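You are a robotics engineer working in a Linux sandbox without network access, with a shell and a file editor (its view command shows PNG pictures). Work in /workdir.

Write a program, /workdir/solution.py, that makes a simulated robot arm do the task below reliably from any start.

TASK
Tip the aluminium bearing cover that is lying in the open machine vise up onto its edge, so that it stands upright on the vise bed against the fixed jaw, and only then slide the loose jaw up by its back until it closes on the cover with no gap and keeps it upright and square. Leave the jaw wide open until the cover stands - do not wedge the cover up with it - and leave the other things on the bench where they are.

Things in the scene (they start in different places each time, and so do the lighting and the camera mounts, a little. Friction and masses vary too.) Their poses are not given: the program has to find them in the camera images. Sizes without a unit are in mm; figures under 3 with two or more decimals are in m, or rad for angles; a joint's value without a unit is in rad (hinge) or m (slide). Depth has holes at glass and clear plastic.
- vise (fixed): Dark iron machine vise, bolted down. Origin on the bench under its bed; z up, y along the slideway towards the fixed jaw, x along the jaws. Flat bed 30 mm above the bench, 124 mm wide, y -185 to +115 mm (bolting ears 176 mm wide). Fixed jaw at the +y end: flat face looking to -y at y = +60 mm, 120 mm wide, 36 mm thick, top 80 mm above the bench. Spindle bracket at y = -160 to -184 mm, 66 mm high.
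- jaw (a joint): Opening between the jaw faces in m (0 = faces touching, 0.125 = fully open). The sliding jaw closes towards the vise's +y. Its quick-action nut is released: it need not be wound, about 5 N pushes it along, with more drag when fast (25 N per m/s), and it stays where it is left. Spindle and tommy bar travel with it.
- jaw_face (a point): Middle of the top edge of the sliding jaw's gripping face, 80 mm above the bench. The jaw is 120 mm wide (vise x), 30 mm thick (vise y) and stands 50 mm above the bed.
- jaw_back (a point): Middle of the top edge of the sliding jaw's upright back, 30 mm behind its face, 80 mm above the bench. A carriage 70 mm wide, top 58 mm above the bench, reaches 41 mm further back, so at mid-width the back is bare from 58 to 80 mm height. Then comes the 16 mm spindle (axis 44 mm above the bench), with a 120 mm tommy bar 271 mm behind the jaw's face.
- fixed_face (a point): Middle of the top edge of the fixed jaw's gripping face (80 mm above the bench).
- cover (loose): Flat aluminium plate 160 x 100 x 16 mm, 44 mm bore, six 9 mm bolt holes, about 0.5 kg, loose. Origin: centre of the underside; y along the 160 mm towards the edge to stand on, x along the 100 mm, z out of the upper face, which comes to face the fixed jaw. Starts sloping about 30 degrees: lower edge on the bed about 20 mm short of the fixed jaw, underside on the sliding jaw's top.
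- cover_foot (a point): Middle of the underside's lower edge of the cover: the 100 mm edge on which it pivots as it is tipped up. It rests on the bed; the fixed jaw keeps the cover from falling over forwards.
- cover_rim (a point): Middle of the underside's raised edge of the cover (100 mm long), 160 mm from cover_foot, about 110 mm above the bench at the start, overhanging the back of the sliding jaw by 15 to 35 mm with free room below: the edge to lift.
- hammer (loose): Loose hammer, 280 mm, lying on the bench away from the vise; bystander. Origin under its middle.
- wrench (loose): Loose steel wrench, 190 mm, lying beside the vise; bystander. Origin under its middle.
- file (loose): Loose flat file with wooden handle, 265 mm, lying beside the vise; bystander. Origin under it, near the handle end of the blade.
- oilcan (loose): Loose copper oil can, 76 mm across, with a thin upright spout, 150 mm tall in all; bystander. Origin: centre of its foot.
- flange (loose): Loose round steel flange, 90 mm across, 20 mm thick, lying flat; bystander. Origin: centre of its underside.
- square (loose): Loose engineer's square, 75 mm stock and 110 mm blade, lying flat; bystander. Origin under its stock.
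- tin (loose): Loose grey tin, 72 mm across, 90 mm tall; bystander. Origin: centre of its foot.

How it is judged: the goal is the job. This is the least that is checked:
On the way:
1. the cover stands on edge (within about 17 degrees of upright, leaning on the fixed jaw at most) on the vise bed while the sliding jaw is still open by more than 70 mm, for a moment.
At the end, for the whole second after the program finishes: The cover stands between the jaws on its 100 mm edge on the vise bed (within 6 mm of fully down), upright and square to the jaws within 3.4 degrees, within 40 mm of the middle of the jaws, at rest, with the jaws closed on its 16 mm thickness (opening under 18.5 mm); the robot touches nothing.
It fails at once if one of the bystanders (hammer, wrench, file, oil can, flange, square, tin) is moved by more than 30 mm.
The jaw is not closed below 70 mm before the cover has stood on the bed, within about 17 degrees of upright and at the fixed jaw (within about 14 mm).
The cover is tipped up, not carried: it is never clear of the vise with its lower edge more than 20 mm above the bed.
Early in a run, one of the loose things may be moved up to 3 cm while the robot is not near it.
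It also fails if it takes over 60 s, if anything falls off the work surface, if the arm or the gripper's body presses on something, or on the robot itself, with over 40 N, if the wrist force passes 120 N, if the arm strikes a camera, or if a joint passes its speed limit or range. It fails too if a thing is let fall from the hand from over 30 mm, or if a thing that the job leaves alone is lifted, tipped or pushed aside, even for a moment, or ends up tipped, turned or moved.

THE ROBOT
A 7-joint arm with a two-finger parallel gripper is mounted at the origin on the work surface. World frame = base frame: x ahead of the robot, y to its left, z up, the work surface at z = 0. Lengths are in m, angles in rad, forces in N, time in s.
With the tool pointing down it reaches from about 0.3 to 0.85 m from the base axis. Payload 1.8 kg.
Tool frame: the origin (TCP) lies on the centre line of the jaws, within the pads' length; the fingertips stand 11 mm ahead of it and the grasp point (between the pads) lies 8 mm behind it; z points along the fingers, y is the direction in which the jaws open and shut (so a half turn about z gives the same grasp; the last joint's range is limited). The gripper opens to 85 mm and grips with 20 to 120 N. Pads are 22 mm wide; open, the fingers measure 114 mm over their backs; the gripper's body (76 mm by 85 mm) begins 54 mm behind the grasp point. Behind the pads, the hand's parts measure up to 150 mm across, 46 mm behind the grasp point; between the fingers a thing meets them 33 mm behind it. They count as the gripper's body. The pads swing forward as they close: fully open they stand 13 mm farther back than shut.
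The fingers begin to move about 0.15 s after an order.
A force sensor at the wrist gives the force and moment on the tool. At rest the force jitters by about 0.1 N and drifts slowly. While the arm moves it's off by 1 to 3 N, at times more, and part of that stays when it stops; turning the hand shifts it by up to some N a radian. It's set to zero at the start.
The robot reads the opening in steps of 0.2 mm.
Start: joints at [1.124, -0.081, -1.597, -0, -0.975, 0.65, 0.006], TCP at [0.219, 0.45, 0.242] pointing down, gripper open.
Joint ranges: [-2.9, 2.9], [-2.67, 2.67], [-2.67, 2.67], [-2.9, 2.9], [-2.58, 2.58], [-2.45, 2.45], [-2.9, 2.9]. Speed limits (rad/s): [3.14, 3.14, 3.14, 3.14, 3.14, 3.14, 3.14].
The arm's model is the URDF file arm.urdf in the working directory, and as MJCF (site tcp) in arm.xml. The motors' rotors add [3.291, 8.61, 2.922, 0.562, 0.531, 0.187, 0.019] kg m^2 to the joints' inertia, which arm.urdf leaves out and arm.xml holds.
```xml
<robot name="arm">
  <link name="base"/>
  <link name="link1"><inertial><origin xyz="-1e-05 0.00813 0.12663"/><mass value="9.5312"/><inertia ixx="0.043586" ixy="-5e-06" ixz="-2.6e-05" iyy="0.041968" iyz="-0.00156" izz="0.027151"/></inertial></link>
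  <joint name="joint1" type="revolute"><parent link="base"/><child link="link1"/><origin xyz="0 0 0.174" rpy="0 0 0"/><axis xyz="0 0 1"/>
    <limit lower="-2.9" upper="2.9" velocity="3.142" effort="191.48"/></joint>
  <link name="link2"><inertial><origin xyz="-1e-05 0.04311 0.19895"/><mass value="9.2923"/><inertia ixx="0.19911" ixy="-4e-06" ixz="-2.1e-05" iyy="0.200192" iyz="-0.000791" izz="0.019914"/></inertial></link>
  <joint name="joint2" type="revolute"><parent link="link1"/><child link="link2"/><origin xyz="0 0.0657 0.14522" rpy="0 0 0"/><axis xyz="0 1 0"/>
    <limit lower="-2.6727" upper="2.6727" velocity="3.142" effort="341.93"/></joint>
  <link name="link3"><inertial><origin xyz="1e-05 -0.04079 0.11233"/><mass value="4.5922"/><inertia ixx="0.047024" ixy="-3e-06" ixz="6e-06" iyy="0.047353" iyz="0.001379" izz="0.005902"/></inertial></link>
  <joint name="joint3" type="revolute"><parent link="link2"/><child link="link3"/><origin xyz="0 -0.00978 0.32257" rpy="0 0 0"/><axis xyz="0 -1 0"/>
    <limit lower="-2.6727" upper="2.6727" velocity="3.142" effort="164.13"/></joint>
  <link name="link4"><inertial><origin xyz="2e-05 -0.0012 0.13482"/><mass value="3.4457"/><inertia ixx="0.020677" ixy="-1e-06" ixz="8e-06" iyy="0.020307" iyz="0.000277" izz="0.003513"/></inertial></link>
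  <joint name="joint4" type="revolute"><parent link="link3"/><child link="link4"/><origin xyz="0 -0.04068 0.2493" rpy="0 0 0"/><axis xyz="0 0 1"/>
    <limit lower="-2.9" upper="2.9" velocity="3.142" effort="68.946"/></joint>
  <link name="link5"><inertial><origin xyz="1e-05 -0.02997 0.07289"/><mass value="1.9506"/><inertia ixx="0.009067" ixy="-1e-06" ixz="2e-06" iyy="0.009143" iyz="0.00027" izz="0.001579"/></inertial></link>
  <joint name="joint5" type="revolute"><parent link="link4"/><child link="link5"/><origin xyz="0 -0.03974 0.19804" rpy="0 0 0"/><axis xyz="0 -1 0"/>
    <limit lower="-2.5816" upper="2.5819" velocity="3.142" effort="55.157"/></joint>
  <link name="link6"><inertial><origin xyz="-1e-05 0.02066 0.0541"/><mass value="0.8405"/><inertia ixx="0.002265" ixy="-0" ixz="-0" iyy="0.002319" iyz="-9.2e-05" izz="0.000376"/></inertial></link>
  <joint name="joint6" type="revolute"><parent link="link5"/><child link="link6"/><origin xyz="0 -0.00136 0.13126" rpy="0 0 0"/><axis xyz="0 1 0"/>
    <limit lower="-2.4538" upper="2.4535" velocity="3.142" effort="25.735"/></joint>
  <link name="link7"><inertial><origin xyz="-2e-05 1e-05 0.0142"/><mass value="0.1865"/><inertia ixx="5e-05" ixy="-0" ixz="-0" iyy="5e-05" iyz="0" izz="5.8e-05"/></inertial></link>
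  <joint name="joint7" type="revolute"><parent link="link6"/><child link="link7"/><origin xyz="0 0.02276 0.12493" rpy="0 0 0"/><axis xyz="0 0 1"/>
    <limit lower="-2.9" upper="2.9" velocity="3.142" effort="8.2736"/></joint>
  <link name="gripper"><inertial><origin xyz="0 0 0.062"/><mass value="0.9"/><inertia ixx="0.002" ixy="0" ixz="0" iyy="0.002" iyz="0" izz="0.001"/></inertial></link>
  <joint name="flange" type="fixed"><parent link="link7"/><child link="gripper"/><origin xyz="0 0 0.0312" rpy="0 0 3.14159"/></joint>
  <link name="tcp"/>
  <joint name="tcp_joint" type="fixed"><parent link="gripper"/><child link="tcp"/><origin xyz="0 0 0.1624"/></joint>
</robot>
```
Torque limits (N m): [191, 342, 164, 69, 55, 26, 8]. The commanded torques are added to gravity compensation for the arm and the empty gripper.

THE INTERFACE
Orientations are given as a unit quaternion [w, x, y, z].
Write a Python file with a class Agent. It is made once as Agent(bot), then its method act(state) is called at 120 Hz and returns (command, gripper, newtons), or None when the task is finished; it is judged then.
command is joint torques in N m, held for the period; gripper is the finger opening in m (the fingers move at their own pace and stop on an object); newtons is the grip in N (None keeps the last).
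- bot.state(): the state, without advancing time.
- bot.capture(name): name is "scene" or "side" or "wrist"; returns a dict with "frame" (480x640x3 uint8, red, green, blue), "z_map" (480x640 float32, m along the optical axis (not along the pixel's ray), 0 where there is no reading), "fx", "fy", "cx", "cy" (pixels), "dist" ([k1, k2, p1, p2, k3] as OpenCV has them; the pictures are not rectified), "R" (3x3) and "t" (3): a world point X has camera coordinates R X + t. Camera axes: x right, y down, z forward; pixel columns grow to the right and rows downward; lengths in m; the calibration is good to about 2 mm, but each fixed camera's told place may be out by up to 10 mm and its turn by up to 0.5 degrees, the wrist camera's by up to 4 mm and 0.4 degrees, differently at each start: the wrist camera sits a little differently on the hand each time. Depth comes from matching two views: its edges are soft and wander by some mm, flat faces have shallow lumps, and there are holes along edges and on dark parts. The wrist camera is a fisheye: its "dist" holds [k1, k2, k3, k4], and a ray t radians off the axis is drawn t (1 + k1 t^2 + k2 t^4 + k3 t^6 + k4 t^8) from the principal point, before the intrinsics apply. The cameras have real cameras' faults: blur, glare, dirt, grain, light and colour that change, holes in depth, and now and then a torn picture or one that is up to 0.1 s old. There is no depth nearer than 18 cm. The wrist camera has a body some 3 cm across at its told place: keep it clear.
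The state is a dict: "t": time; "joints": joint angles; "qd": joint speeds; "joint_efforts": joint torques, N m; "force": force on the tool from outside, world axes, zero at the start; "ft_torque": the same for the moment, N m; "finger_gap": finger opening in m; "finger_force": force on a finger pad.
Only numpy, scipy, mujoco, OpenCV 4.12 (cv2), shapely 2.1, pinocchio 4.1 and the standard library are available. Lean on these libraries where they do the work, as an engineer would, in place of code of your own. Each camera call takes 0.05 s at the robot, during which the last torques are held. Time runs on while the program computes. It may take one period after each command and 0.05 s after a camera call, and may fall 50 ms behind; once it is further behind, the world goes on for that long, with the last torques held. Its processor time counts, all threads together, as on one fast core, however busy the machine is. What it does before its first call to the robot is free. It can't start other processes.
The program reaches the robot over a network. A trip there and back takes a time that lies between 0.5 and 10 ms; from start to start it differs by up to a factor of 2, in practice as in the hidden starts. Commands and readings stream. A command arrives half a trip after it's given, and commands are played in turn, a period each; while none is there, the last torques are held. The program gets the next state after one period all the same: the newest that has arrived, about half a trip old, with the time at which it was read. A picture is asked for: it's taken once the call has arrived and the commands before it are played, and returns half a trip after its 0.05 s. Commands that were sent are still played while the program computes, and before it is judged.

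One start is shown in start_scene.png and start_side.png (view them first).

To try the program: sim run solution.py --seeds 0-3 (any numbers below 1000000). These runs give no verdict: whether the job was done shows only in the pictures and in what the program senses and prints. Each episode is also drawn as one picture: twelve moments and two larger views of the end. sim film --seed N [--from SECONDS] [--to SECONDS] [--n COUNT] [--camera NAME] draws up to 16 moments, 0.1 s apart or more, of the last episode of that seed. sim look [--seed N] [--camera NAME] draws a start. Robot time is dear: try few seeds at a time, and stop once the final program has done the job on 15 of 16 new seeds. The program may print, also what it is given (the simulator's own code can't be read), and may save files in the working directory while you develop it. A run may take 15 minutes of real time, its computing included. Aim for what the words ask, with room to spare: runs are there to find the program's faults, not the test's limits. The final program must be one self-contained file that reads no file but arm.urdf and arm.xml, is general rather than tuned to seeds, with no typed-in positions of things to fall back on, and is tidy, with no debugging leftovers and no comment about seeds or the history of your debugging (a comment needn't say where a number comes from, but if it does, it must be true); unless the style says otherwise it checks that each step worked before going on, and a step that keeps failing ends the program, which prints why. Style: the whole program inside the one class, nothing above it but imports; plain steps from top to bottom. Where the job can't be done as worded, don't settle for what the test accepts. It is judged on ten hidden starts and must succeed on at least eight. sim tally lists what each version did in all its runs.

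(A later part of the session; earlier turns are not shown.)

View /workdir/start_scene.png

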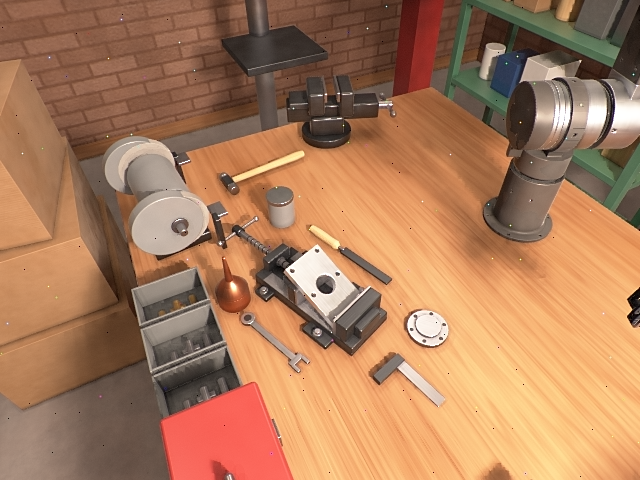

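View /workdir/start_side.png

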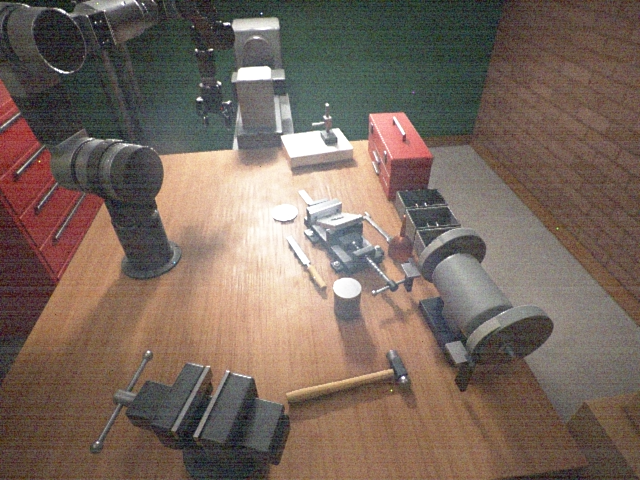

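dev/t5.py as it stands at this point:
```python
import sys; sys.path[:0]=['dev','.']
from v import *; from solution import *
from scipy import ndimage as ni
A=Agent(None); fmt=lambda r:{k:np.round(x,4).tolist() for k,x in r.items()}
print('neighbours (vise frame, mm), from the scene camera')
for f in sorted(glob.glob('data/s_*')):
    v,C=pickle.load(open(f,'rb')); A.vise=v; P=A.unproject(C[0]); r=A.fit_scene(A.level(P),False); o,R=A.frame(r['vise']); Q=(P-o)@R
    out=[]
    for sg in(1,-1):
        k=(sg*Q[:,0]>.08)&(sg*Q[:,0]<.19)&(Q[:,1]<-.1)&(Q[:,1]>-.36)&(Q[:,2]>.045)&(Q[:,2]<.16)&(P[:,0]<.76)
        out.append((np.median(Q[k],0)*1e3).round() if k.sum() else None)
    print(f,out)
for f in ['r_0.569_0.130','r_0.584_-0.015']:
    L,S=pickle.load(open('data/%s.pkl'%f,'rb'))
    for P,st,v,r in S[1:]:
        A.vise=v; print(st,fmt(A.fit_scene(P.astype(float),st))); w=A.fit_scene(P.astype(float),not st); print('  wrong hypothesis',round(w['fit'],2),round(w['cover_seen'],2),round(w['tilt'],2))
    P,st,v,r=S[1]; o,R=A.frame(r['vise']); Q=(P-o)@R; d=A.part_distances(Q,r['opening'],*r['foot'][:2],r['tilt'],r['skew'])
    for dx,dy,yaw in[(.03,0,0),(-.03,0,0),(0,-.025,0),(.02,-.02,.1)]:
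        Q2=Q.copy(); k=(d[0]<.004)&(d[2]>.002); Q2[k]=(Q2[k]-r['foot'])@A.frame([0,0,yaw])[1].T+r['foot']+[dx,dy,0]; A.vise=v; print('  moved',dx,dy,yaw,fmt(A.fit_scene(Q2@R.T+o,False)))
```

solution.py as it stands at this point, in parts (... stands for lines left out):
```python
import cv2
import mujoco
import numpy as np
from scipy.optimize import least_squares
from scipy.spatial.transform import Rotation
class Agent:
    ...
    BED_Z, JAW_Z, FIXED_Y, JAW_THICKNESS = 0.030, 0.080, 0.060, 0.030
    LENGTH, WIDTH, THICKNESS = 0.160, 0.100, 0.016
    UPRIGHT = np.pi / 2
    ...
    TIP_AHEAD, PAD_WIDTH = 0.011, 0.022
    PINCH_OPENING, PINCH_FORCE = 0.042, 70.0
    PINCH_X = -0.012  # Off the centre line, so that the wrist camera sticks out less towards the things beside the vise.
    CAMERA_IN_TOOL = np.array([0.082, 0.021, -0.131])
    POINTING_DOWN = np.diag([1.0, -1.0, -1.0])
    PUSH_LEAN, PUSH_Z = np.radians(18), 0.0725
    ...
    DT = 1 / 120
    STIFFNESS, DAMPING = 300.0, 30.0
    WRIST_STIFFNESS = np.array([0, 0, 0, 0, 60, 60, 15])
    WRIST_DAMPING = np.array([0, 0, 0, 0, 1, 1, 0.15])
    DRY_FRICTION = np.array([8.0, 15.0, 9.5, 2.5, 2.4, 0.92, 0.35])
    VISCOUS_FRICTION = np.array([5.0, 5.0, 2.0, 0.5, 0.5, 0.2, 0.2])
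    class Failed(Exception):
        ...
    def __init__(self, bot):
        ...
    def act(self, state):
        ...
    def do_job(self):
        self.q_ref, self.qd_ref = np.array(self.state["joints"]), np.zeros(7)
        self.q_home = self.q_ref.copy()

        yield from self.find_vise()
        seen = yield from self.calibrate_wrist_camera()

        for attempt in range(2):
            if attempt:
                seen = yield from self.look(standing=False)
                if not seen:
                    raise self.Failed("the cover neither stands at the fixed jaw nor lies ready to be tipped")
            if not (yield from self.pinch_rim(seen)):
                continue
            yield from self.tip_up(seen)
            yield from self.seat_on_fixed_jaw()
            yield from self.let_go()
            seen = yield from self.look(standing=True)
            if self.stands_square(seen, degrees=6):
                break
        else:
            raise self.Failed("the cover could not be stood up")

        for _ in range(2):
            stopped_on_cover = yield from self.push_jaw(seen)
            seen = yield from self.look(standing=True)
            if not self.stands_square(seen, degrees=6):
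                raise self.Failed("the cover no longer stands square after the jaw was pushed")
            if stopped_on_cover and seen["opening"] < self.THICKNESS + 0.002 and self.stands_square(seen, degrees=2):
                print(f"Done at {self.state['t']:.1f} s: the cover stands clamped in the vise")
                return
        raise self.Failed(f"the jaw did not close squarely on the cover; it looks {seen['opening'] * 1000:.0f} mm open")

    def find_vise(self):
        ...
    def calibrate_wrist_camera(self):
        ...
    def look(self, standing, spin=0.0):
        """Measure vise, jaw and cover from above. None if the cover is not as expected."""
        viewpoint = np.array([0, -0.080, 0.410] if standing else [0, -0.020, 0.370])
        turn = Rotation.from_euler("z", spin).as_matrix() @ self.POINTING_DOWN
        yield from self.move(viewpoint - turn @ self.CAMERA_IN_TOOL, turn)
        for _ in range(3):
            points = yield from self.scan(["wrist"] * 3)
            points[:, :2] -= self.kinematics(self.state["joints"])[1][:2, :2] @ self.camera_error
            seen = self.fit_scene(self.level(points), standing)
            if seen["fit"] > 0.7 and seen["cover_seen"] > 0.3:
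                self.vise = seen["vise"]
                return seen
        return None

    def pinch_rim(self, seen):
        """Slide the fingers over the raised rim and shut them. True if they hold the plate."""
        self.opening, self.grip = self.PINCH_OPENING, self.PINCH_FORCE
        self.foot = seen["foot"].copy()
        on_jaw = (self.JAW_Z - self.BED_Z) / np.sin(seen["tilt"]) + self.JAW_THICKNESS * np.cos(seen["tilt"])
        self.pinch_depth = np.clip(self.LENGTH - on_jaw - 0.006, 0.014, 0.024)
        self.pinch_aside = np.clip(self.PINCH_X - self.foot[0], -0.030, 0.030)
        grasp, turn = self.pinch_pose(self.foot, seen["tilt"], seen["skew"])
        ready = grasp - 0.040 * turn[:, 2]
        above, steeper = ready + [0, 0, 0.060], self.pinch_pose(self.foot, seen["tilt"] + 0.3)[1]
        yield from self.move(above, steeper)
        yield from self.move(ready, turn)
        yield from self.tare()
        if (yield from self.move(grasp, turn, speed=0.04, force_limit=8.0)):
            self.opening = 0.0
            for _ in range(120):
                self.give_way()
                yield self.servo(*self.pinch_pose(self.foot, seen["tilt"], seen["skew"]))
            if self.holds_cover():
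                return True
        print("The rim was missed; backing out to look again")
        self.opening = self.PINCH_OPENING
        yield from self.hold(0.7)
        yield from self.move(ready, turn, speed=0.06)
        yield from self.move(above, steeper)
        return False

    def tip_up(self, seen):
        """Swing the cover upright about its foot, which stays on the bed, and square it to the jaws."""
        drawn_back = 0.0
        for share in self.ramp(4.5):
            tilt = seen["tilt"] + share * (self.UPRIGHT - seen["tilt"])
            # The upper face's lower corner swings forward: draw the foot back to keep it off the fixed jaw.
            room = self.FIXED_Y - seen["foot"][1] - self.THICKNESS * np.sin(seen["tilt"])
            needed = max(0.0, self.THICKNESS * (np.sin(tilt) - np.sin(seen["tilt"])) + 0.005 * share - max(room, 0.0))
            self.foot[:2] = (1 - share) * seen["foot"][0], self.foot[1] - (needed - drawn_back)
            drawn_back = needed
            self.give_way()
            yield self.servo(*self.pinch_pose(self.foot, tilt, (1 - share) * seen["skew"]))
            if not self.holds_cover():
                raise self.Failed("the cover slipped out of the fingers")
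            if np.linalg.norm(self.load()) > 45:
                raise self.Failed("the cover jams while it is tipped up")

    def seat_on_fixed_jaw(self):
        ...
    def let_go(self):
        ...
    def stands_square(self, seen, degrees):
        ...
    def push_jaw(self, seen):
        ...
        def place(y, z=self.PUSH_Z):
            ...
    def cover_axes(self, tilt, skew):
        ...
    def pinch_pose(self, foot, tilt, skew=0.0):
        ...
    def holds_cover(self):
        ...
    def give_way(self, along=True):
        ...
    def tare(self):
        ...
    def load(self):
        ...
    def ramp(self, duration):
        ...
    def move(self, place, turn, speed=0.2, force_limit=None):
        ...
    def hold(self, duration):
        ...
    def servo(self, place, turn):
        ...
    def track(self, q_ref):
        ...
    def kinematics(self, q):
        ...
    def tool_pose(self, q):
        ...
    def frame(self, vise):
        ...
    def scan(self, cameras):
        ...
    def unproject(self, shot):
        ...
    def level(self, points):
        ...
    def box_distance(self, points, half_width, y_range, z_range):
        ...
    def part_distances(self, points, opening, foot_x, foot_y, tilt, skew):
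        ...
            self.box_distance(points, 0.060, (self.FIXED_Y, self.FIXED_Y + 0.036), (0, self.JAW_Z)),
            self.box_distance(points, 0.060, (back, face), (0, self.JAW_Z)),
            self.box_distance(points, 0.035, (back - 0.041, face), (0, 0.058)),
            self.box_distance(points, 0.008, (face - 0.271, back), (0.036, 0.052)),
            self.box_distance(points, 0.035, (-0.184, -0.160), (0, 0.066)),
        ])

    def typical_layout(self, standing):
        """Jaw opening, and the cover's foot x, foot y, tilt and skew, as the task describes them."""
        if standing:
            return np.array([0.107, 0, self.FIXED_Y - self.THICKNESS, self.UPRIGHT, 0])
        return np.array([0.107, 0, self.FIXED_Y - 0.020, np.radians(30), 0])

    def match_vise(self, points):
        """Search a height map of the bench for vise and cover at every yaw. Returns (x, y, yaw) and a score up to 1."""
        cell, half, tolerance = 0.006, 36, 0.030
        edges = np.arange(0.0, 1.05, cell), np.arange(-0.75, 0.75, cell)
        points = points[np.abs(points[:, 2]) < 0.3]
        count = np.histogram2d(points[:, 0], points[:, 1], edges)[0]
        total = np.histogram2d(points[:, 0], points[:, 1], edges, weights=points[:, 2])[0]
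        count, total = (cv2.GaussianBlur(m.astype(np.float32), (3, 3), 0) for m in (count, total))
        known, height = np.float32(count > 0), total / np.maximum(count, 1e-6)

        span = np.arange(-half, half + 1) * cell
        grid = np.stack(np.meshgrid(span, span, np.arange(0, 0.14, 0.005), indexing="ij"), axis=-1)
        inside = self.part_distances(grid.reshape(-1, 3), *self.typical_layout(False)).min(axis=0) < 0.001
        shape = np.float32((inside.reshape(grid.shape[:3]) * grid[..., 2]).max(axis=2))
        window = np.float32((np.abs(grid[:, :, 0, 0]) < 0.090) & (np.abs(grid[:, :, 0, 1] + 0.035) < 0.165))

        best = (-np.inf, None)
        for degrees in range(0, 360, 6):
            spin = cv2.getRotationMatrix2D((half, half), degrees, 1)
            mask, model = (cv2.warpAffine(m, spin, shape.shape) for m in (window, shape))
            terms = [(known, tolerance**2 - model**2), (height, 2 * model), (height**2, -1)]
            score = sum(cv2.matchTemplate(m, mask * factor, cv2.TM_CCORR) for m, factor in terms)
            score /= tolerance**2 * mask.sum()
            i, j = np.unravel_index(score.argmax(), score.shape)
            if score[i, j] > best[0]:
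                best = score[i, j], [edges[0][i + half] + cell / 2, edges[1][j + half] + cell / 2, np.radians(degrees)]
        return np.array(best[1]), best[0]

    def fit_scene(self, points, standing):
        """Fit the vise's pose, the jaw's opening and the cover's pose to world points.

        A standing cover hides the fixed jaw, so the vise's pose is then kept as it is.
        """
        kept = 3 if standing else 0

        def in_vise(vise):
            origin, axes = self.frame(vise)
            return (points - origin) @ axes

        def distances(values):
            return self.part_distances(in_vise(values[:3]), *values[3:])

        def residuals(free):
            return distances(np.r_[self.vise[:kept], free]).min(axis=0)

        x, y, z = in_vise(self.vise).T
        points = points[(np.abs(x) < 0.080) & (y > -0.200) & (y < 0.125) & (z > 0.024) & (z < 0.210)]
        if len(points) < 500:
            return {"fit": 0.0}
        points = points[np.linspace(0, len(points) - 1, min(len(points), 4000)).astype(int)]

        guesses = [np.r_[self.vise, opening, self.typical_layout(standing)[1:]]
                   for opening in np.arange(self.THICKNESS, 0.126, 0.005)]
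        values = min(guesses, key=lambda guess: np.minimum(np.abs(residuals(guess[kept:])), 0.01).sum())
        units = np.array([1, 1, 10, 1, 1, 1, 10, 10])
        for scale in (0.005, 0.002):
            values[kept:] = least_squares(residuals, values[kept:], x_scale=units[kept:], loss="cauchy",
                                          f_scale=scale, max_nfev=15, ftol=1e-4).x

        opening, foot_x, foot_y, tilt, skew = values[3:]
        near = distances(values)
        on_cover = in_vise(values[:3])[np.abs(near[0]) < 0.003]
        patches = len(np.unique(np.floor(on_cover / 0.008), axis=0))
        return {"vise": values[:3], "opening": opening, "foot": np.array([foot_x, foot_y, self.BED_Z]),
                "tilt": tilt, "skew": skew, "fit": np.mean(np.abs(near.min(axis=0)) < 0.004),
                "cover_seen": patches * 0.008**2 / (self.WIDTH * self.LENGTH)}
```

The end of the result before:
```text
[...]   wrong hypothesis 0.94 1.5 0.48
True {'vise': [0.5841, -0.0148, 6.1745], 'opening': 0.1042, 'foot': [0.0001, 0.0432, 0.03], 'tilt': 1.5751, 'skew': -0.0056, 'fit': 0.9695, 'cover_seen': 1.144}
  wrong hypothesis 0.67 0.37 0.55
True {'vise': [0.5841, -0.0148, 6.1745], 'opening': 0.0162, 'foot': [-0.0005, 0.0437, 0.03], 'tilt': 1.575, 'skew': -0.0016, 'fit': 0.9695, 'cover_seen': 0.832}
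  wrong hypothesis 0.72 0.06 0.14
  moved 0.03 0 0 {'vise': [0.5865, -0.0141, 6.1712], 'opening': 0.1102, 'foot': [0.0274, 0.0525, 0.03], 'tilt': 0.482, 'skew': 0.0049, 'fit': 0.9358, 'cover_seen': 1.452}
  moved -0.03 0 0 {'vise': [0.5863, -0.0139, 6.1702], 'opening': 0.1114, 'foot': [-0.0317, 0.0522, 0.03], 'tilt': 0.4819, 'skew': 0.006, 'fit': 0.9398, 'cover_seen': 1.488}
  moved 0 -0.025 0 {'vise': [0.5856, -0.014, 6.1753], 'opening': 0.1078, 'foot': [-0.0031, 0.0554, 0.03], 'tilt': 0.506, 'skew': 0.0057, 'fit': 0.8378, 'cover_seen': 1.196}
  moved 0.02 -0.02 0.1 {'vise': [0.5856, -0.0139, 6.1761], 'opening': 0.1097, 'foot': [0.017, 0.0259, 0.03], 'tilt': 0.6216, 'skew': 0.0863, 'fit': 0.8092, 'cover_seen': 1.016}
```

```bash
cd /workdir; python - <<'E'
s=open('solution.py').read()
def rep(a,b):
    global s
    assert s.count(a)==1,a
    s=s.replace(a,b)
def block(a,b,new):
    global s
    i=s.index(a); j=s.index(b,i); s=s[:i]+new+s[j:]
block("    def typical_layout","    def match_vise",'''    def lying_layout(self, opening, foot_y):
        """Jaw opening, and foot x, foot y, tilt and skew of a cover that rests on the sliding jaw's top edge."""
        return [opening, 0, foot_y, np.arctan2(self.JAW_Z - self.BED_Z, foot_y - self.FIXED_Y + opening), 0]

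    def possible_layouts(self, standing):
        openings = np.arange(self.THICKNESS, 0.127, 0.005)
        if standing:
            return [[opening, 0, self.FIXED_Y - self.THICKNESS, self.UPRIGHT, 0] for opening in openings]
        return [self.lying_layout(opening, self.FIXED_Y - gap)
                for opening in openings[openings > 0.070] for gap in np.arange(0.008, 0.050, 0.006)]

''')
rep("""        inside = self.part_distances(grid.reshape(-1, 3), *self.typical_layout(False)).min(axis=0) < 0.001
""","""        layout = self.lying_layout(0.107, self.FIXED_Y - 0.020)
        inside = self.part_distances(grid.reshape(-1, 3), *layout).min(axis=0) < 0.001
""")
block("        guesses = [","        values = min(","        guesses = [np.r_[self.vise, layout] for layout in self.possible_layouts(standing)]\n")
rep('seen["fit"] > 0.7','seen["fit"] > 0.78')
rep("""                print(f"Done at {self.state['t']:.1f} s: the cover stands clamped in the vise")
""","""                print(f"Done: jaws {seen['opening'] * 1000:.1f} mm apart, cover at {np.degrees(seen['tilt']):.1f} deg, "
                      f"skewed {np.degrees(seen['skew']):.1f} deg, {seen['foot'][0] * 1000:.0f} mm off centre")
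""")
rep("""        drawn_back = 0.0
""","""        drawn_back = 0.0
        room = max(0.0, self.FIXED_Y - seen["foot"][1] - self.THICKNESS * np.sin(seen["tilt"]))
""")
block("            room = self.FIXED_Y - seen","            self.foot[:2]","""            needed = max(0.0, self.THICKNESS * (np.sin(tilt) - np.sin(seen["tilt"])) + 0.005 * share - room)
""")
rep("""        on_jaw = (self""","""        # The lower finger goes in as far as it can while stopping 6 mm short of the sliding jaw's back.
        on_jaw = (self""")
open('solution.py','w').write(s)
E
python dev/t5.py | grep -v "^data"; cat solution.py; awk 'length>120{print FILENAME": "FNR}' solution.py
```

```text
neighbours (vise frame, mm), from the scene camera
False {'vise': [0.5688, 0.135, 5.9205], 'opening': 0.1099, 'foot': [-0.0041, 0.053, 0.03], 'tilt': 0.4724, 'skew': 0.0001, 'fit': 0.9448, 'cover_seen': 1.48}
  wrong hypothesis 0.88 1.5 0.47
True {'vise': [0.5691, 0.13, 5.9205], 'opening': 0.1052, 'foot': [-0.0009, 0.0436, 0.03], 'tilt': 1.5725, 'skew': 0.0046, 'fit': 0.9688, 'cover_seen': 1.168}
  wrong hypothesis 0.68 0.16 0.47
True {'vise': [0.5691, 0.13, 5.9205], 'opening': 0.0159, 'foot': [-0.0016, 0.0452, 0.03], 'tilt': 1.5623, 'skew': -0.0005, 'fit': 0.9735, 'cover_seen': 0.84}
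  wrong hypothesis 0.9 0.79 1.57
  moved 0.03 0 0 {'vise': [0.5689, 0.135, 5.9229], 'opening': 0.1126, 'foot': [0.0252, 0.0528, 0.03], 'tilt': 0.4727, 'skew': -0.0004, 'fit': 0.9415, 'cover_seen': 1.548}
  moved -0.03 0 0 {'vise': [0.5693, 0.1349, 5.9181], 'opening': 0.1102, 'foot': [-0.0329, 0.0526, 0.03], 'tilt': 0.473, 'skew': 0.0015, 'fit': 0.9432, 'cover_seen': 1.504}
  moved 0 -0.025 0 {'vise': [0.5688, 0.135, 5.9205], 'opening': 0.1098, 'foot': [-0.004, 0.028, 0.03], 'tilt': 0.4726, 'skew': 0.0002, 'fit': 0.9472, 'cover_seen': 1.476}
  moved 0.02 -0.02 0.1 {'vise': [0.5687, 0.135, 5.922], 'opening': 0.1124, 'foot': [0.0154, 0.0327, 0.03], 'tilt': 0.4732, 'skew': 0.0983, 'fit': 0.945, 'cover_seen': 1.524}
False {'vise': [0.5858, -0.014, 6.174], 'opening': 0.1081, 'foot': [-0.0011, 0.0525, 0.03], 'tilt': 0.4815, 'skew': 0.0015, 'fit': 0.9422, 'cover_seen': 1.48}
  wrong hypothesis 0.94 1.5 0.48
True {'vise': [0.5841, -0.0148, 6.1745], 'opening': 0.1042, 'foot': [0.0001, 0.0432, 0.03], 'tilt': 1.5751, 'skew': -0.0056, 'fit': 0.9695, 'cover_seen': 1.144}
  wrong hypothesis 0.67 0.26 0.45
True {'vise': [0.5841, -0.0148, 6.1745], 'opening': 0.0162, 'foot': [-0.0005, 0.0437, 0.03], 'tilt': 1.575, 'skew': -0.0016, 'fit': 0.9695, 'cover_seen': 0.832}
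  wrong hypothesis 0.97 0.85 1.57
  moved 0.03 0 0 {'vise': [0.5864, -0.0141, 6.1708], 'opening': 0.1102, 'foot': [0.0274, 0.0525, 0.03], 'tilt': 0.482, 'skew': 0.0053, 'fit': 0.9355, 'cover_seen': 1.452}
  moved -0.03 0 0 {'vise': [0.5863, -0.0139, 6.1702], 'opening': 0.1114, 'foot': [-0.0317, 0.0522, 0.03], 'tilt': 0.4819, 'skew': 0.006, 'fit': 0.9398, 'cover_seen': 1.488}
  moved 0 -0.025 0 {'vise': [0.5855, -0.014, 6.1757], 'opening': 0.1079, 'foot': [-0.0007, 0.0275, 0.03], 'tilt': 0.4816, 'skew': -0.0, 'fit': 0.944, 'cover_seen': 1.496}
  moved 0.02 -0.02 0.1 {'vise': [0.5857, -0.0139, 6.1758], 'opening': 0.1095, 'foot': [0.0189, 0.0323, 0.03], 'tilt': 0.482, 'skew': 0.0988, 'fit': 0.942, 'cover_seen': 1.5}
import cv2
import mujoco
import numpy as np
from scipy.optimize import least_squares
from scipy.spatial.transform import Rotation


class Agent:
    """Stands the bearing cover up against the fixed jaw, then slides the loose jaw onto it.

    The steps are generators that yield one command per period; do_job lists them in order.
    Lengths are in m, and poses are in the vise's frame unless they are called world.
    """

    # Vise and cover
    BED_Z, JAW_Z, FIXED_Y, JAW_THICKNESS = 0.030, 0.080, 0.060, 0.030
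    LENGTH, WIDTH, THICKNESS = 0.160, 0.100, 0.016
    UPRIGHT = np.pi / 2

    # Hand
    TIP_AHEAD, PAD_WIDTH = 0.011, 0.022
    PINCH_OPENING, PINCH_FORCE = 0.042, 70.0
    PINCH_X = -0.012  # Off the centre line, so that the wrist camera sticks out less towards the things beside the vise.
    CAMERA_IN_TOOL = np.array([0.082, 0.021, -0.131])
    POINTING_DOWN = np.diag([1.0, -1.0, -1.0])
    PUSH_LEAN, PUSH_Z = np.radians(18), 0.0725

    # Arm
    DT = 1 / 120
    STIFFNESS, DAMPING = 300.0, 30.0
    WRIST_STIFFNESS = np.array([0, 0, 0, 0, 60, 60, 15])
    WRIST_DAMPING = np.array([0, 0, 0, 0, 1, 1, 0.15])
    DRY_FRICTION = np.array([8.0, 15.0, 9.5, 2.5, 2.4, 0.92, 0.35])
    VISCOUS_FRICTION = np.array([5.0, 5.0, 2.0, 0.5, 0.5, 0.2, 0.2])

    class Failed(Exception):
        """The job cannot go on; the message says why."""

    def __init__(self, bot):
        self.bot = bot
        self.model = mujoco.MjModel.from_xml_path("arm.xml")
        self.model.opt.gravity[:] = 0
        self.data = mujoco.MjData(self.model)
        self.opening, self.grip = self.PINCH_OPENING, self.PINCH_FORCE
        self.force, self.force_zero = np.zeros(3), np.zeros(3)
        self.camera_error = np.zeros(2)
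        self.steps = self.do_job()

    def act(self, state):
        self.state = state
        self.force += 0.25 * (state["force"] - self.force)
        try:
            return next(self.steps), self.opening, self.grip
        except StopIteration:
            return None
        except self.Failed as reason:
            print(f"Stopped at {state['t']:.1f} s: {reason}")
            return None

    # ------------------------------------------------------------------ the job

    def do_job(self):
        self.q_ref, self.qd_ref = np.array(self.state["joints"]), np.zeros(7)
        self.q_home = self.q_ref.copy()

        yield from self.find_vise()
        seen = yield from self.calibrate_wrist_camera()

        for attempt in range(2):
            if attempt:
                seen = yield from self.look(standing=False)
                if not seen:
                    raise self.Failed("the cover neither stands at the fixed jaw nor lies ready to be tipped")
            if not (yield from self.pinch_rim(seen)):
                continue
            yield from self.tip_up(seen)
            yield from self.seat_on_fixed_jaw()
            yield from self.let_go()
            seen = yield from self.look(standing=True)
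            if self.stands_square(seen, degrees=6):
                break
        else:
            raise self.Failed("the cover could not be stood up")

        for _ in range(2):
            stopped_on_cover = yield from self.push_jaw(seen)
            seen = yield from self.look(standing=True)
            if not self.stands_square(seen, degrees=6):
                raise self.Failed("the cover no longer stands square after the jaw was pushed")
            if stopped_on_cover and seen["opening"] < self.THICKNESS + 0.002 and self.stands_square(seen, degrees=2):
                print(f"Done: jaws {seen['opening'] * 1000:.1f} mm apart, cover at {np.degrees(seen['tilt']):.1f} deg, "
                      f"skewed {np.degrees(seen['skew']):.1f} deg, {seen['foot'][0] * 1000:.0f} mm off centre")
                return
        raise self.Failed(f"the jaw did not close squarely on the cover; it looks {seen['opening'] * 1000:.0f} mm open")

    def find_vise(self):
        """Find the vise roughly with the two fixed cameras."""
        for _ in range(3):
            points = yield from self.scan(["scene", "side"])
            self.vise, match = self.match_vise(points)
            if match > 0.3:
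                return
        raise self.Failed("the fixed cameras do not show a vise with the cover in it")

    def calibrate_wrist_camera(self):
        """Look twice, a quarter turn of the hand apart: the vise's apparent shift gives the camera's mounting error."""
        views = []
        for spin in (np.pi / 2, 0.0):
            seen = yield from self.look(standing=False, spin=spin)
            if not seen:
                raise self.Failed("the wrist camera does not show the cover lying in the vise")
            views.append((self.vise[:2], self.kinematics(self.state["joints"])[1][:2, :2]))
        (first, first_turn), (second, second_turn) = views
        self.camera_error = np.linalg.solve(first_turn - second_turn, first - second)
        if np.linalg.norm(self.camera_error) > 0.012:
            raise self.Failed("the wrist camera's two views of the vise disagree")
        self.vise = self.vise - np.r_[second_turn @ self.camera_error, 0]
        return seen

    def look(self, standing, spin=0.0):
        """Measure vise, jaw and cover from above. None if the cover is not as expected."""
        viewpoint = np.array([0, -0.080, 0.410] if standing else [0, -0.020, 0.370])
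        turn = Rotation.from_euler("z", spin).as_matrix() @ self.POINTING_DOWN
        yield from self.move(viewpoint - turn @ self.CAMERA_IN_TOOL, turn)
        for _ in range(3):
            points = yield from self.scan(["wrist"] * 3)
            points[:, :2] -= self.kinematics(self.state["joints"])[1][:2, :2] @ self.camera_error
            seen = self.fit_scene(self.level(points), standing)
            if seen["fit"] > 0.78 and seen["cover_seen"] > 0.3:
                self.vise = seen["vise"]
                return seen
        return None

    def pinch_rim(self, seen):
        """Slide the fingers over the raised rim and shut them. True if they hold the plate."""
        self.opening, self.grip = self.PINCH_OPENING, self.PINCH_FORCE
        self.foot = seen["foot"].copy()
        # The lower finger goes in as far as it can while stopping 6 mm short of the sliding jaw's back.
        on_jaw = (self.JAW_Z - self.BED_Z) / np.sin(seen["tilt"]) + self.JAW_THICKNESS * np.cos(seen["tilt"])
        self.pinch_depth = np.clip(self.LENGTH - on_jaw - 0.006, 0.014, 0.024)
        self.pinch_aside = np.clip(self.PINCH_X - self.foot[0], -0.030, 0.030)
        grasp, turn = self.pinch_pose(self.foot, seen["tilt"], seen["skew"])
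        ready = grasp - 0.040 * turn[:, 2]
        above, steeper = ready + [0, 0, 0.060], self.pinch_pose(self.foot, seen["tilt"] + 0.3)[1]
        yield from self.move(above, steeper)
        yield from self.move(ready, turn)
        yield from self.tare()
        if (yield from self.move(grasp, turn, speed=0.04, force_limit=8.0)):
            self.opening = 0.0
            for _ in range(120):
                self.give_way()
                yield self.servo(*self.pinch_pose(self.foot, seen["tilt"], seen["skew"]))
            if self.holds_cover():
                return True
        print("The rim was missed; backing out to look again")
        self.opening = self.PINCH_OPENING
        yield from self.hold(0.7)
        yield from self.move(ready, turn, speed=0.06)
        yield from self.move(above, steeper)
        return False

    def tip_up(self, seen):
        """Swing the cover upright about its foot, which stays on the bed, and square it to the jaws."""
        drawn_back = 0.0
        room = max(0.0, self.FIXED_Y - seen["foot"][1] - self.THICKNESS * np.sin(seen["tilt"]))
        for share in self.ramp(4.5):
            tilt = seen["tilt"] + share * (self.UPRIGHT - seen["tilt"])
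            # The upper face's lower corner swings forward: draw the foot back to keep it off the fixed jaw.
            needed = max(0.0, self.THICKNESS * (np.sin(tilt) - np.sin(seen["tilt"])) + 0.005 * share - room)
            self.foot[:2] = (1 - share) * seen["foot"][0], self.foot[1] - (needed - drawn_back)
            drawn_back = needed
            self.give_way()
            yield self.servo(*self.pinch_pose(self.foot, tilt, (1 - share) * seen["skew"]))
            if not self.holds_cover():
                raise self.Failed("the cover slipped out of the fingers")
            if np.linalg.norm(self.load()) > 45:
                raise self.Failed("the cover jams while it is tipped up")

    def seat_on_fixed_jaw(self):
        """Slide the standing cover along the bed until it bears on the fixed jaw, then ease off."""
        while self.load()[1] > -9.0:
            if self.foot[1] > self.FIXED_Y - self.THICKNESS + 0.012:
                raise self.Failed("the cover does not meet the fixed jaw")
            self.foot[1] += 0.005 * self.DT
            self.give_way(along=False)
            yield self.servo(*self.pinch_pose(self.foot, self.UPRIGHT))
        for _ in range(180):
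            self.foot[1] += (self.load()[1] + 2.5) / 1200 * self.DT
            self.give_way(along=False)
            yield self.servo(*self.pinch_pose(self.foot, self.UPRIGHT))

    def let_go(self):
        """Open the fingers and lift them clear of the standing cover."""
        self.opening = self.PINCH_OPENING
        yield from self.hold(0.8)
        if self.state["finger_gap"] < self.PINCH_OPENING - 0.006:
            raise self.Failed("the fingers do not open")
        place, turn = self.pinch_pose(self.foot, self.UPRIGHT)
        yield from self.move(place + [0, 0, 0.055], turn, speed=0.08)

    def stands_square(self, seen, degrees):
        """Whether the cover was seen at the fixed jaw, between its ends, upright and square within the angle."""
        if not seen:
            return False
        aside, gap = seen["foot"][0], self.FIXED_Y - self.THICKNESS - seen["foot"][1]
        crooked = max(abs(seen["tilt"] - self.UPRIGHT), abs(seen["skew"]))
        return abs(aside) < 0.030 and abs(gap) < 0.006 and crooked < np.radians(degrees)

    def push_jaw(self, seen):
        """Push the jaw by its back with shut fingers. True if it stopped hard where the cover is."""
        self.opening = 0.0
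        turn = Rotation.from_euler("x", self.PUSH_LEAN).as_matrix() @ np.array([[0, -1, 0], [-1, 0, 0], [0, 0, -1]])
        leading_corner = turn @ [-self.PAD_WIDTH / 2, 0, self.TIP_AHEAD]

        def place(y, z=self.PUSH_Z):
            return np.array([0, y, z]) - leading_corner

        y = self.FIXED_Y - seen["opening"] - self.JAW_THICKNESS - 0.014
        y_closed = self.foot[1] - self.JAW_THICKNESS  # The foot was placed by touch against the fixed jaw.
        yield from self.move(place(y - 0.020, 0.230), turn)
        yield from self.move(place(y, 0.105), turn)
        yield from self.tare()
        closed = False
        if (yield from self.move(place(y), turn, speed=0.04, force_limit=10.0)):
            speed, to_go = 0.0, y_closed - y
            while y < y_closed + 0.025 and to_go > -0.006 and self.load()[1] > -25.0:
                speed = min(speed + 0.1 * self.DT, np.clip(2 * to_go, 0.007, 0.040))
                y += speed * self.DT
                yield self.servo(place(y), turn)
                to_go = place(y_closed)[1] - self.tool_pose(self.state["joints"])[0][1]
            closed = self.load()[1] <= -25.0 and abs(to_go) < 0.003
            yield from self.hold(0.3)
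            y = y_closed - to_go - 0.012
            yield from self.move(place(y), turn, speed=0.03)
        yield from self.move(place(y - 0.025, 0.260), turn)
        self.opening = self.PINCH_OPENING
        return closed

    # ------------------------------------------------------------------ holding the cover

    def cover_axes(self, tilt, skew):
        """Columns: across the cover, from its rim to its foot, and out of its upper face."""
        return Rotation.from_euler("xz", [-tilt, skew]).as_matrix()

    def pinch_pose(self, foot, tilt, skew=0.0):
        """Tool pose for pinching the rim of a cover whose foot is at the given place."""
        across, down, out = self.cover_axes(tilt, skew).T
        reach = self.LENGTH - self.pinch_depth + self.TIP_AHEAD
        place = foot + self.pinch_aside * across - reach * down + self.THICKNESS / 2 * out
        return place, np.column_stack([across, -out, down])

    def holds_cover(self):
        return abs(self.state["finger_gap"] - self.THICKNESS) < 0.004

    def give_way(self, along=True):
        """Shift the pivot so that the foot rests lightly on the bed and is not forced along it."""
        _, push, lift = self.load()
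        self.foot[2] += np.clip((lift - 1.0) / 1500, -0.01, 0.01) * self.DT
        if along:
            self.foot[1] += np.clip((push - np.clip(push, -3.0, 3.0)) / 1500, -0.01, 0.01) * self.DT

    def tare(self):
        yield from self.hold(0.3)
        self.force_zero = self.force.copy()

    def load(self):
        """Force on the tool since the last tare, in the vise's axes."""
        return (self.force - self.force_zero) @ self.frame(self.vise)[1]

    # ------------------------------------------------------------------ moving the arm

    def ramp(self, duration):
        """Minimum-jerk shares from 0 to 1, one per period."""
        u = np.linspace(0, 1, int(duration / self.DT) + 1)[1:]
        return u**3 * (10 - 15 * u + 6 * u**2)

    def move(self, place, turn, speed=0.2, force_limit=None):
        """Move the tool in a straight line. False if it met more than force_limit on the way."""
        start, start_turn = self.tool_pose(self.q_ref)
        shift = np.asarray(place) - start
        swing = Rotation.from_matrix(turn @ start_turn.T).as_rotvec()
        for share in self.ramp(max(0.7, np.linalg.norm(shift) / speed, np.linalg.norm(swing) / 0.6)):
            yield self.servo(start + share * shift, Rotation.from_rotvec(share * swing).as_matrix() @ start_turn)
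            if force_limit and np.linalg.norm(self.load()) > force_limit:
                return False
            if np.linalg.norm(self.force) > 50:
                raise self.Failed("the hand ran into something")
        return True

    def hold(self, duration):
        for _ in range(int(duration / self.DT)):
            yield self.track(self.q_ref)

    def servo(self, place, turn):
        """Torques for one period that take the tool towards a nearby pose."""
        origin, axes = self.frame(self.vise)
        now, now_turn, jacobian = self.kinematics(self.q_ref)
        error = np.r_[origin + axes @ place - now, Rotation.from_matrix(axes @ turn @ now_turn.T).as_rotvec()]
        inverse = jacobian.T @ np.linalg.inv(jacobian @ jacobian.T + 1e-5 * np.eye(6))
        step = inverse @ error
        homeward = (self.q_home - self.q_ref) * [0, 1, 1, 0.3, 1, 1, 0]
        step += np.linalg.norm(step) * (homeward - inverse @ jacobian @ homeward)
        step /= max(1.0, np.abs(step).max() / (2.0 * self.DT))
        if np.any(np.abs(self.q_ref + step) > self.model.jnt_range[:, 1] - 0.05) or np.linalg.norm(error[:3]) > 0.02:
            raise self.Failed("the arm cannot reach the vise")
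        return self.track(self.q_ref + step)

    def track(self, q_ref):
        """Computed-torque tracking of the joint reference, with the joints' friction fed forward."""
        qd_ref = (q_ref - self.q_ref) / self.DT
        qdd_ref = np.clip((qd_ref - self.qd_ref) / self.DT, -6, 6)
        error, speed_error = self.q_ref - self.state["joints"], qd_ref - self.state["qd"]
        self.q_ref, self.qd_ref = q_ref, qd_ref
        self.data.qpos[:], self.data.qvel[:] = self.state["joints"], qd_ref
        self.data.qacc[:] = qdd_ref + self.STIFFNESS * error + self.DAMPING * speed_error
        mujoco.mj_inverse(self.model, self.data)
        friction = 0.95 * self.DRY_FRICTION * np.tanh((qd_ref + 8 * error) / 0.006) + self.VISCOUS_FRICTION * qd_ref
        return self.data.qfrc_inverse + friction + self.WRIST_STIFFNESS * error + self.WRIST_DAMPING * speed_error

    def kinematics(self, q):
        """World position, orientation and Jacobian of the tool."""
        self.data.qpos[:] = q
        mujoco.mj_kinematics(self.model, self.data)
        mujoco.mj_comPos(self.model, self.data)
        tcp, jacobian = self.data.site("tcp"), np.zeros((6, 7))
        mujoco.mj_jacSite(self.model, self.data, jacobian[:3], jacobian[3:], tcp.id)
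        return tcp.xpos.copy(), tcp.xmat.reshape(3, 3).copy(), jacobian

    def tool_pose(self, q):
        origin, axes = self.frame(self.vise)
        place, turn, _ = self.kinematics(q)
        return (place - origin) @ axes, axes.T @ turn

    def frame(self, vise):
        """World origin and axes of a vise at (x, y, yaw)."""
        cos, sin = np.cos(vise[2]), np.sin(vise[2])
        return np.array([vise[0], vise[1], 0]), np.array([[cos, -sin, 0], [sin, cos, 0], [0, 0, 1]])

    # ------------------------------------------------------------------ seeing

    def scan(self, cameras):
        """World points from one picture per named camera, taken with the arm at rest."""
        yield from self.hold(0.25)
        yield np.zeros(7)  # Held while the pictures are taken and worked on: friction keeps the arm still.
        return np.vstack([self.unproject(self.bot.capture(name)) for name in cameras])

    def unproject(self, shot):
        rows, cols = 2 * np.argwhere(shot["z_map"][::2, ::2] > 0).T
        if len(rows) == 0:
            return np.zeros((0, 3))
        intrinsics = np.array([[shot["fx"], 0, shot["cx"]], [0, shot["fy"], shot["cy"]], [0, 0, 1]])
        distortion = np.array(shot["dist"], float)
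        undistort = cv2.fisheye.undistortPoints if len(distortion) == 4 else cv2.undistortPoints
        rays = undistort(np.column_stack([cols, rows]).astype(float)[:, None], intrinsics, distortion)[:, 0]
        points = np.column_stack([rays, np.ones(len(rays))]) * shot["z_map"][rows, cols, None]
        return (points - shot["t"]) @ shot["R"]

    def level(self, points):
        """Take the camera's error in height and tilt out of the points, using the bench around the vise."""
        points = points[np.linalg.norm(points[:, :2] - self.vise[:2], axis=1) < 0.26]
        terms = np.column_stack([points[:, :2], np.ones(len(points))])
        plane = np.zeros(3)
        for band in (0.008, 0.004, 0.002):
            bench = np.abs(points[:, 2] - terms @ plane) < band
            plane = np.linalg.lstsq(terms[bench], points[bench, 2], rcond=None)[0]
        return points - np.outer(terms @ plane, [0, 0, 1])

    def box_distance(self, points, half_width, y_range, z_range):
        """Signed distance to a box that is centred on x = 0."""
        x, y, z = points.T
        beyond = np.array([np.abs(x) - half_width, np.maximum(y_range[0] - y, y - y_range[1]),
                           np.maximum(z_range[0] - z, z - z_range[1])])
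        return np.linalg.norm(np.maximum(beyond, 0), axis=0) + np.minimum(beyond.max(axis=0), 0)

    def part_distances(self, points, opening, foot_x, foot_y, tilt, skew):
        """Signed distances to cover, bed, fixed jaw, sliding jaw, carriage, spindle and bracket."""
        face = self.FIXED_Y - opening
        back = face - self.JAW_THICKNESS
        on_cover = (points - [foot_x, foot_y, self.BED_Z]) @ self.cover_axes(tilt, skew)
        return np.array([
            self.box_distance(on_cover, self.WIDTH / 2, (-self.LENGTH, 0), (0, self.THICKNESS)),
            self.box_distance(points, 0.062, (-0.185, 0.115), (0, self.BED_Z)),
            self.box_distance(points, 0.060, (self.FIXED_Y, self.FIXED_Y + 0.036), (0, self.JAW_Z)),
            self.box_distance(points, 0.060, (back, face), (0, self.JAW_Z)),
            self.box_distance(points, 0.035, (back - 0.041, face), (0, 0.058)),
            self.box_distance(points, 0.008, (face - 0.271, back), (0.036, 0.052)),
            self.box_distance(points, 0.035, (-0.184, -0.160), (0, 0.066)),
        ])

    def lying_layout(self, opening, foot_y):
        """Jaw opening, and foot x, foot y, tilt and skew of a cover that rests on the sliding jaw's top edge."""
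        return [opening, 0, foot_y, np.arctan2(self.JAW_Z - self.BED_Z, foot_y - self.FIXED_Y + opening), 0]

    def possible_layouts(self, standing):
        openings = np.arange(self.THICKNESS, 0.127, 0.005)
        if standing:
            return [[opening, 0, self.FIXED_Y - self.THICKNESS, self.UPRIGHT, 0] for opening in openings]
        return [self.lying_layout(opening, self.FIXED_Y - gap)
                for opening in openings[openings > 0.070] for gap in np.arange(0.008, 0.050, 0.006)]

    def match_vise(self, points):
        """Search a height map of the bench for vise and cover at every yaw. Returns (x, y, yaw) and a score up to 1."""
        cell, half, tolerance = 0.006, 36, 0.030
        edges = np.arange(0.0, 1.05, cell), np.arange(-0.75, 0.75, cell)
        points = points[np.abs(points[:, 2]) < 0.3]
        count = np.histogram2d(points[:, 0], points[:, 1], edges)[0]
        total = np.histogram2d(points[:, 0], points[:, 1], edges, weights=points[:, 2])[0]
        count, total = (cv2.GaussianBlur(m.astype(np.float32), (3, 3), 0) for m in (count, total))
        known, height = np.float32(count > 0), total / np.maximum(count, 1e-6)

        span = np.arange(-half, half + 1) * cell
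        grid = np.stack(np.meshgrid(span, span, np.arange(0, 0.14, 0.005), indexing="ij"), axis=-1)
        layout = self.lying_layout(0.107, self.FIXED_Y - 0.020)
        inside = self.part_distances(grid.reshape(-1, 3), *layout).min(axis=0) < 0.001
        shape = np.float32((inside.reshape(grid.shape[:3]) * grid[..., 2]).max(axis=2))
        window = np.float32((np.abs(grid[:, :, 0, 0]) < 0.090) & (np.abs(grid[:, :, 0, 1] + 0.035) < 0.165))

        best = (-np.inf, None)
        for degrees in range(0, 360, 6):
            spin = cv2.getRotationMatrix2D((half, half), degrees, 1)
            mask, model = (cv2.warpAffine(m, spin, shape.shape) for m in (window, shape))
            terms = [(known, tolerance**2 - model**2), (height, 2 * model), (height**2, -1)]
            score = sum(cv2.matchTemplate(m, mask * factor, cv2.TM_CCORR) for m, factor in terms)
            score /= tolerance**2 * mask.sum()
            i, j = np.unravel_index(score.argmax(), score.shape)
            if score[i, j] > best[0]:
                best = score[i, j], [edges[0][i + half] + cell / 2, edges[1][j + half] + cell / 2, np.radians(degrees)]
        return np.array(best[1]), best[0]

    def fit_scene(self, points, standing):
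        """Fit the vise's pose, the jaw's opening and the cover's pose to world points.

        A standing cover hides the fixed jaw, so the vise's pose is then kept as it is.
        """
        kept = 3 if standing else 0

        def in_vise(vise):
            origin, axes = self.frame(vise)
            return (points - origin) @ axes

        def distances(values):
            return self.part_distances(in_vise(values[:3]), *values[3:])

        def residuals(free):
            return distances(np.r_[self.vise[:kept], free]).min(axis=0)

        x, y, z = in_vise(self.vise).T
        points = points[(np.abs(x) < 0.080) & (y > -0.200) & (y < 0.125) & (z > 0.024) & (z < 0.210)]
        if len(points) < 500:
            return {"fit": 0.0}
        points = points[np.linspace(0, len(points) - 1, min(len(points), 4000)).astype(int)]

        guesses = [np.r_[self.vise, layout] for layout in self.possible_layouts(standing)]
        values = min(guesses, key=lambda guess: np.minimum(np.abs(residuals(guess[kept:])), 0.01).sum())
        units = np.array([1, 1, 10, 1, 1, 1, 10, 10])
        for scale in (0.005, 0.002):
            values[kept:] = least_squares(residuals, values[kept:], x_scale=units[kept:], loss="cauchy",
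                                          f_scale=scale, max_nfev=15, ftol=1e-4).x

        opening, foot_x, foot_y, tilt, skew = values[3:]
        near = distances(values)
        on_cover = in_vise(values[:3])[np.abs(near[0]) < 0.003]
        patches = len(np.unique(np.floor(on_cover / 0.008), axis=0))
        return {"vise": values[:3], "opening": opening, "foot": np.array([foot_x, foot_y, self.BED_Z]),
                "tilt": tilt, "skew": skew, "fit": np.mean(np.abs(near.min(axis=0)) < 0.004),
                "cover_seen": patches * 0.008**2 / (self.WIDTH * self.LENGTH)}
solution.py: 23
```

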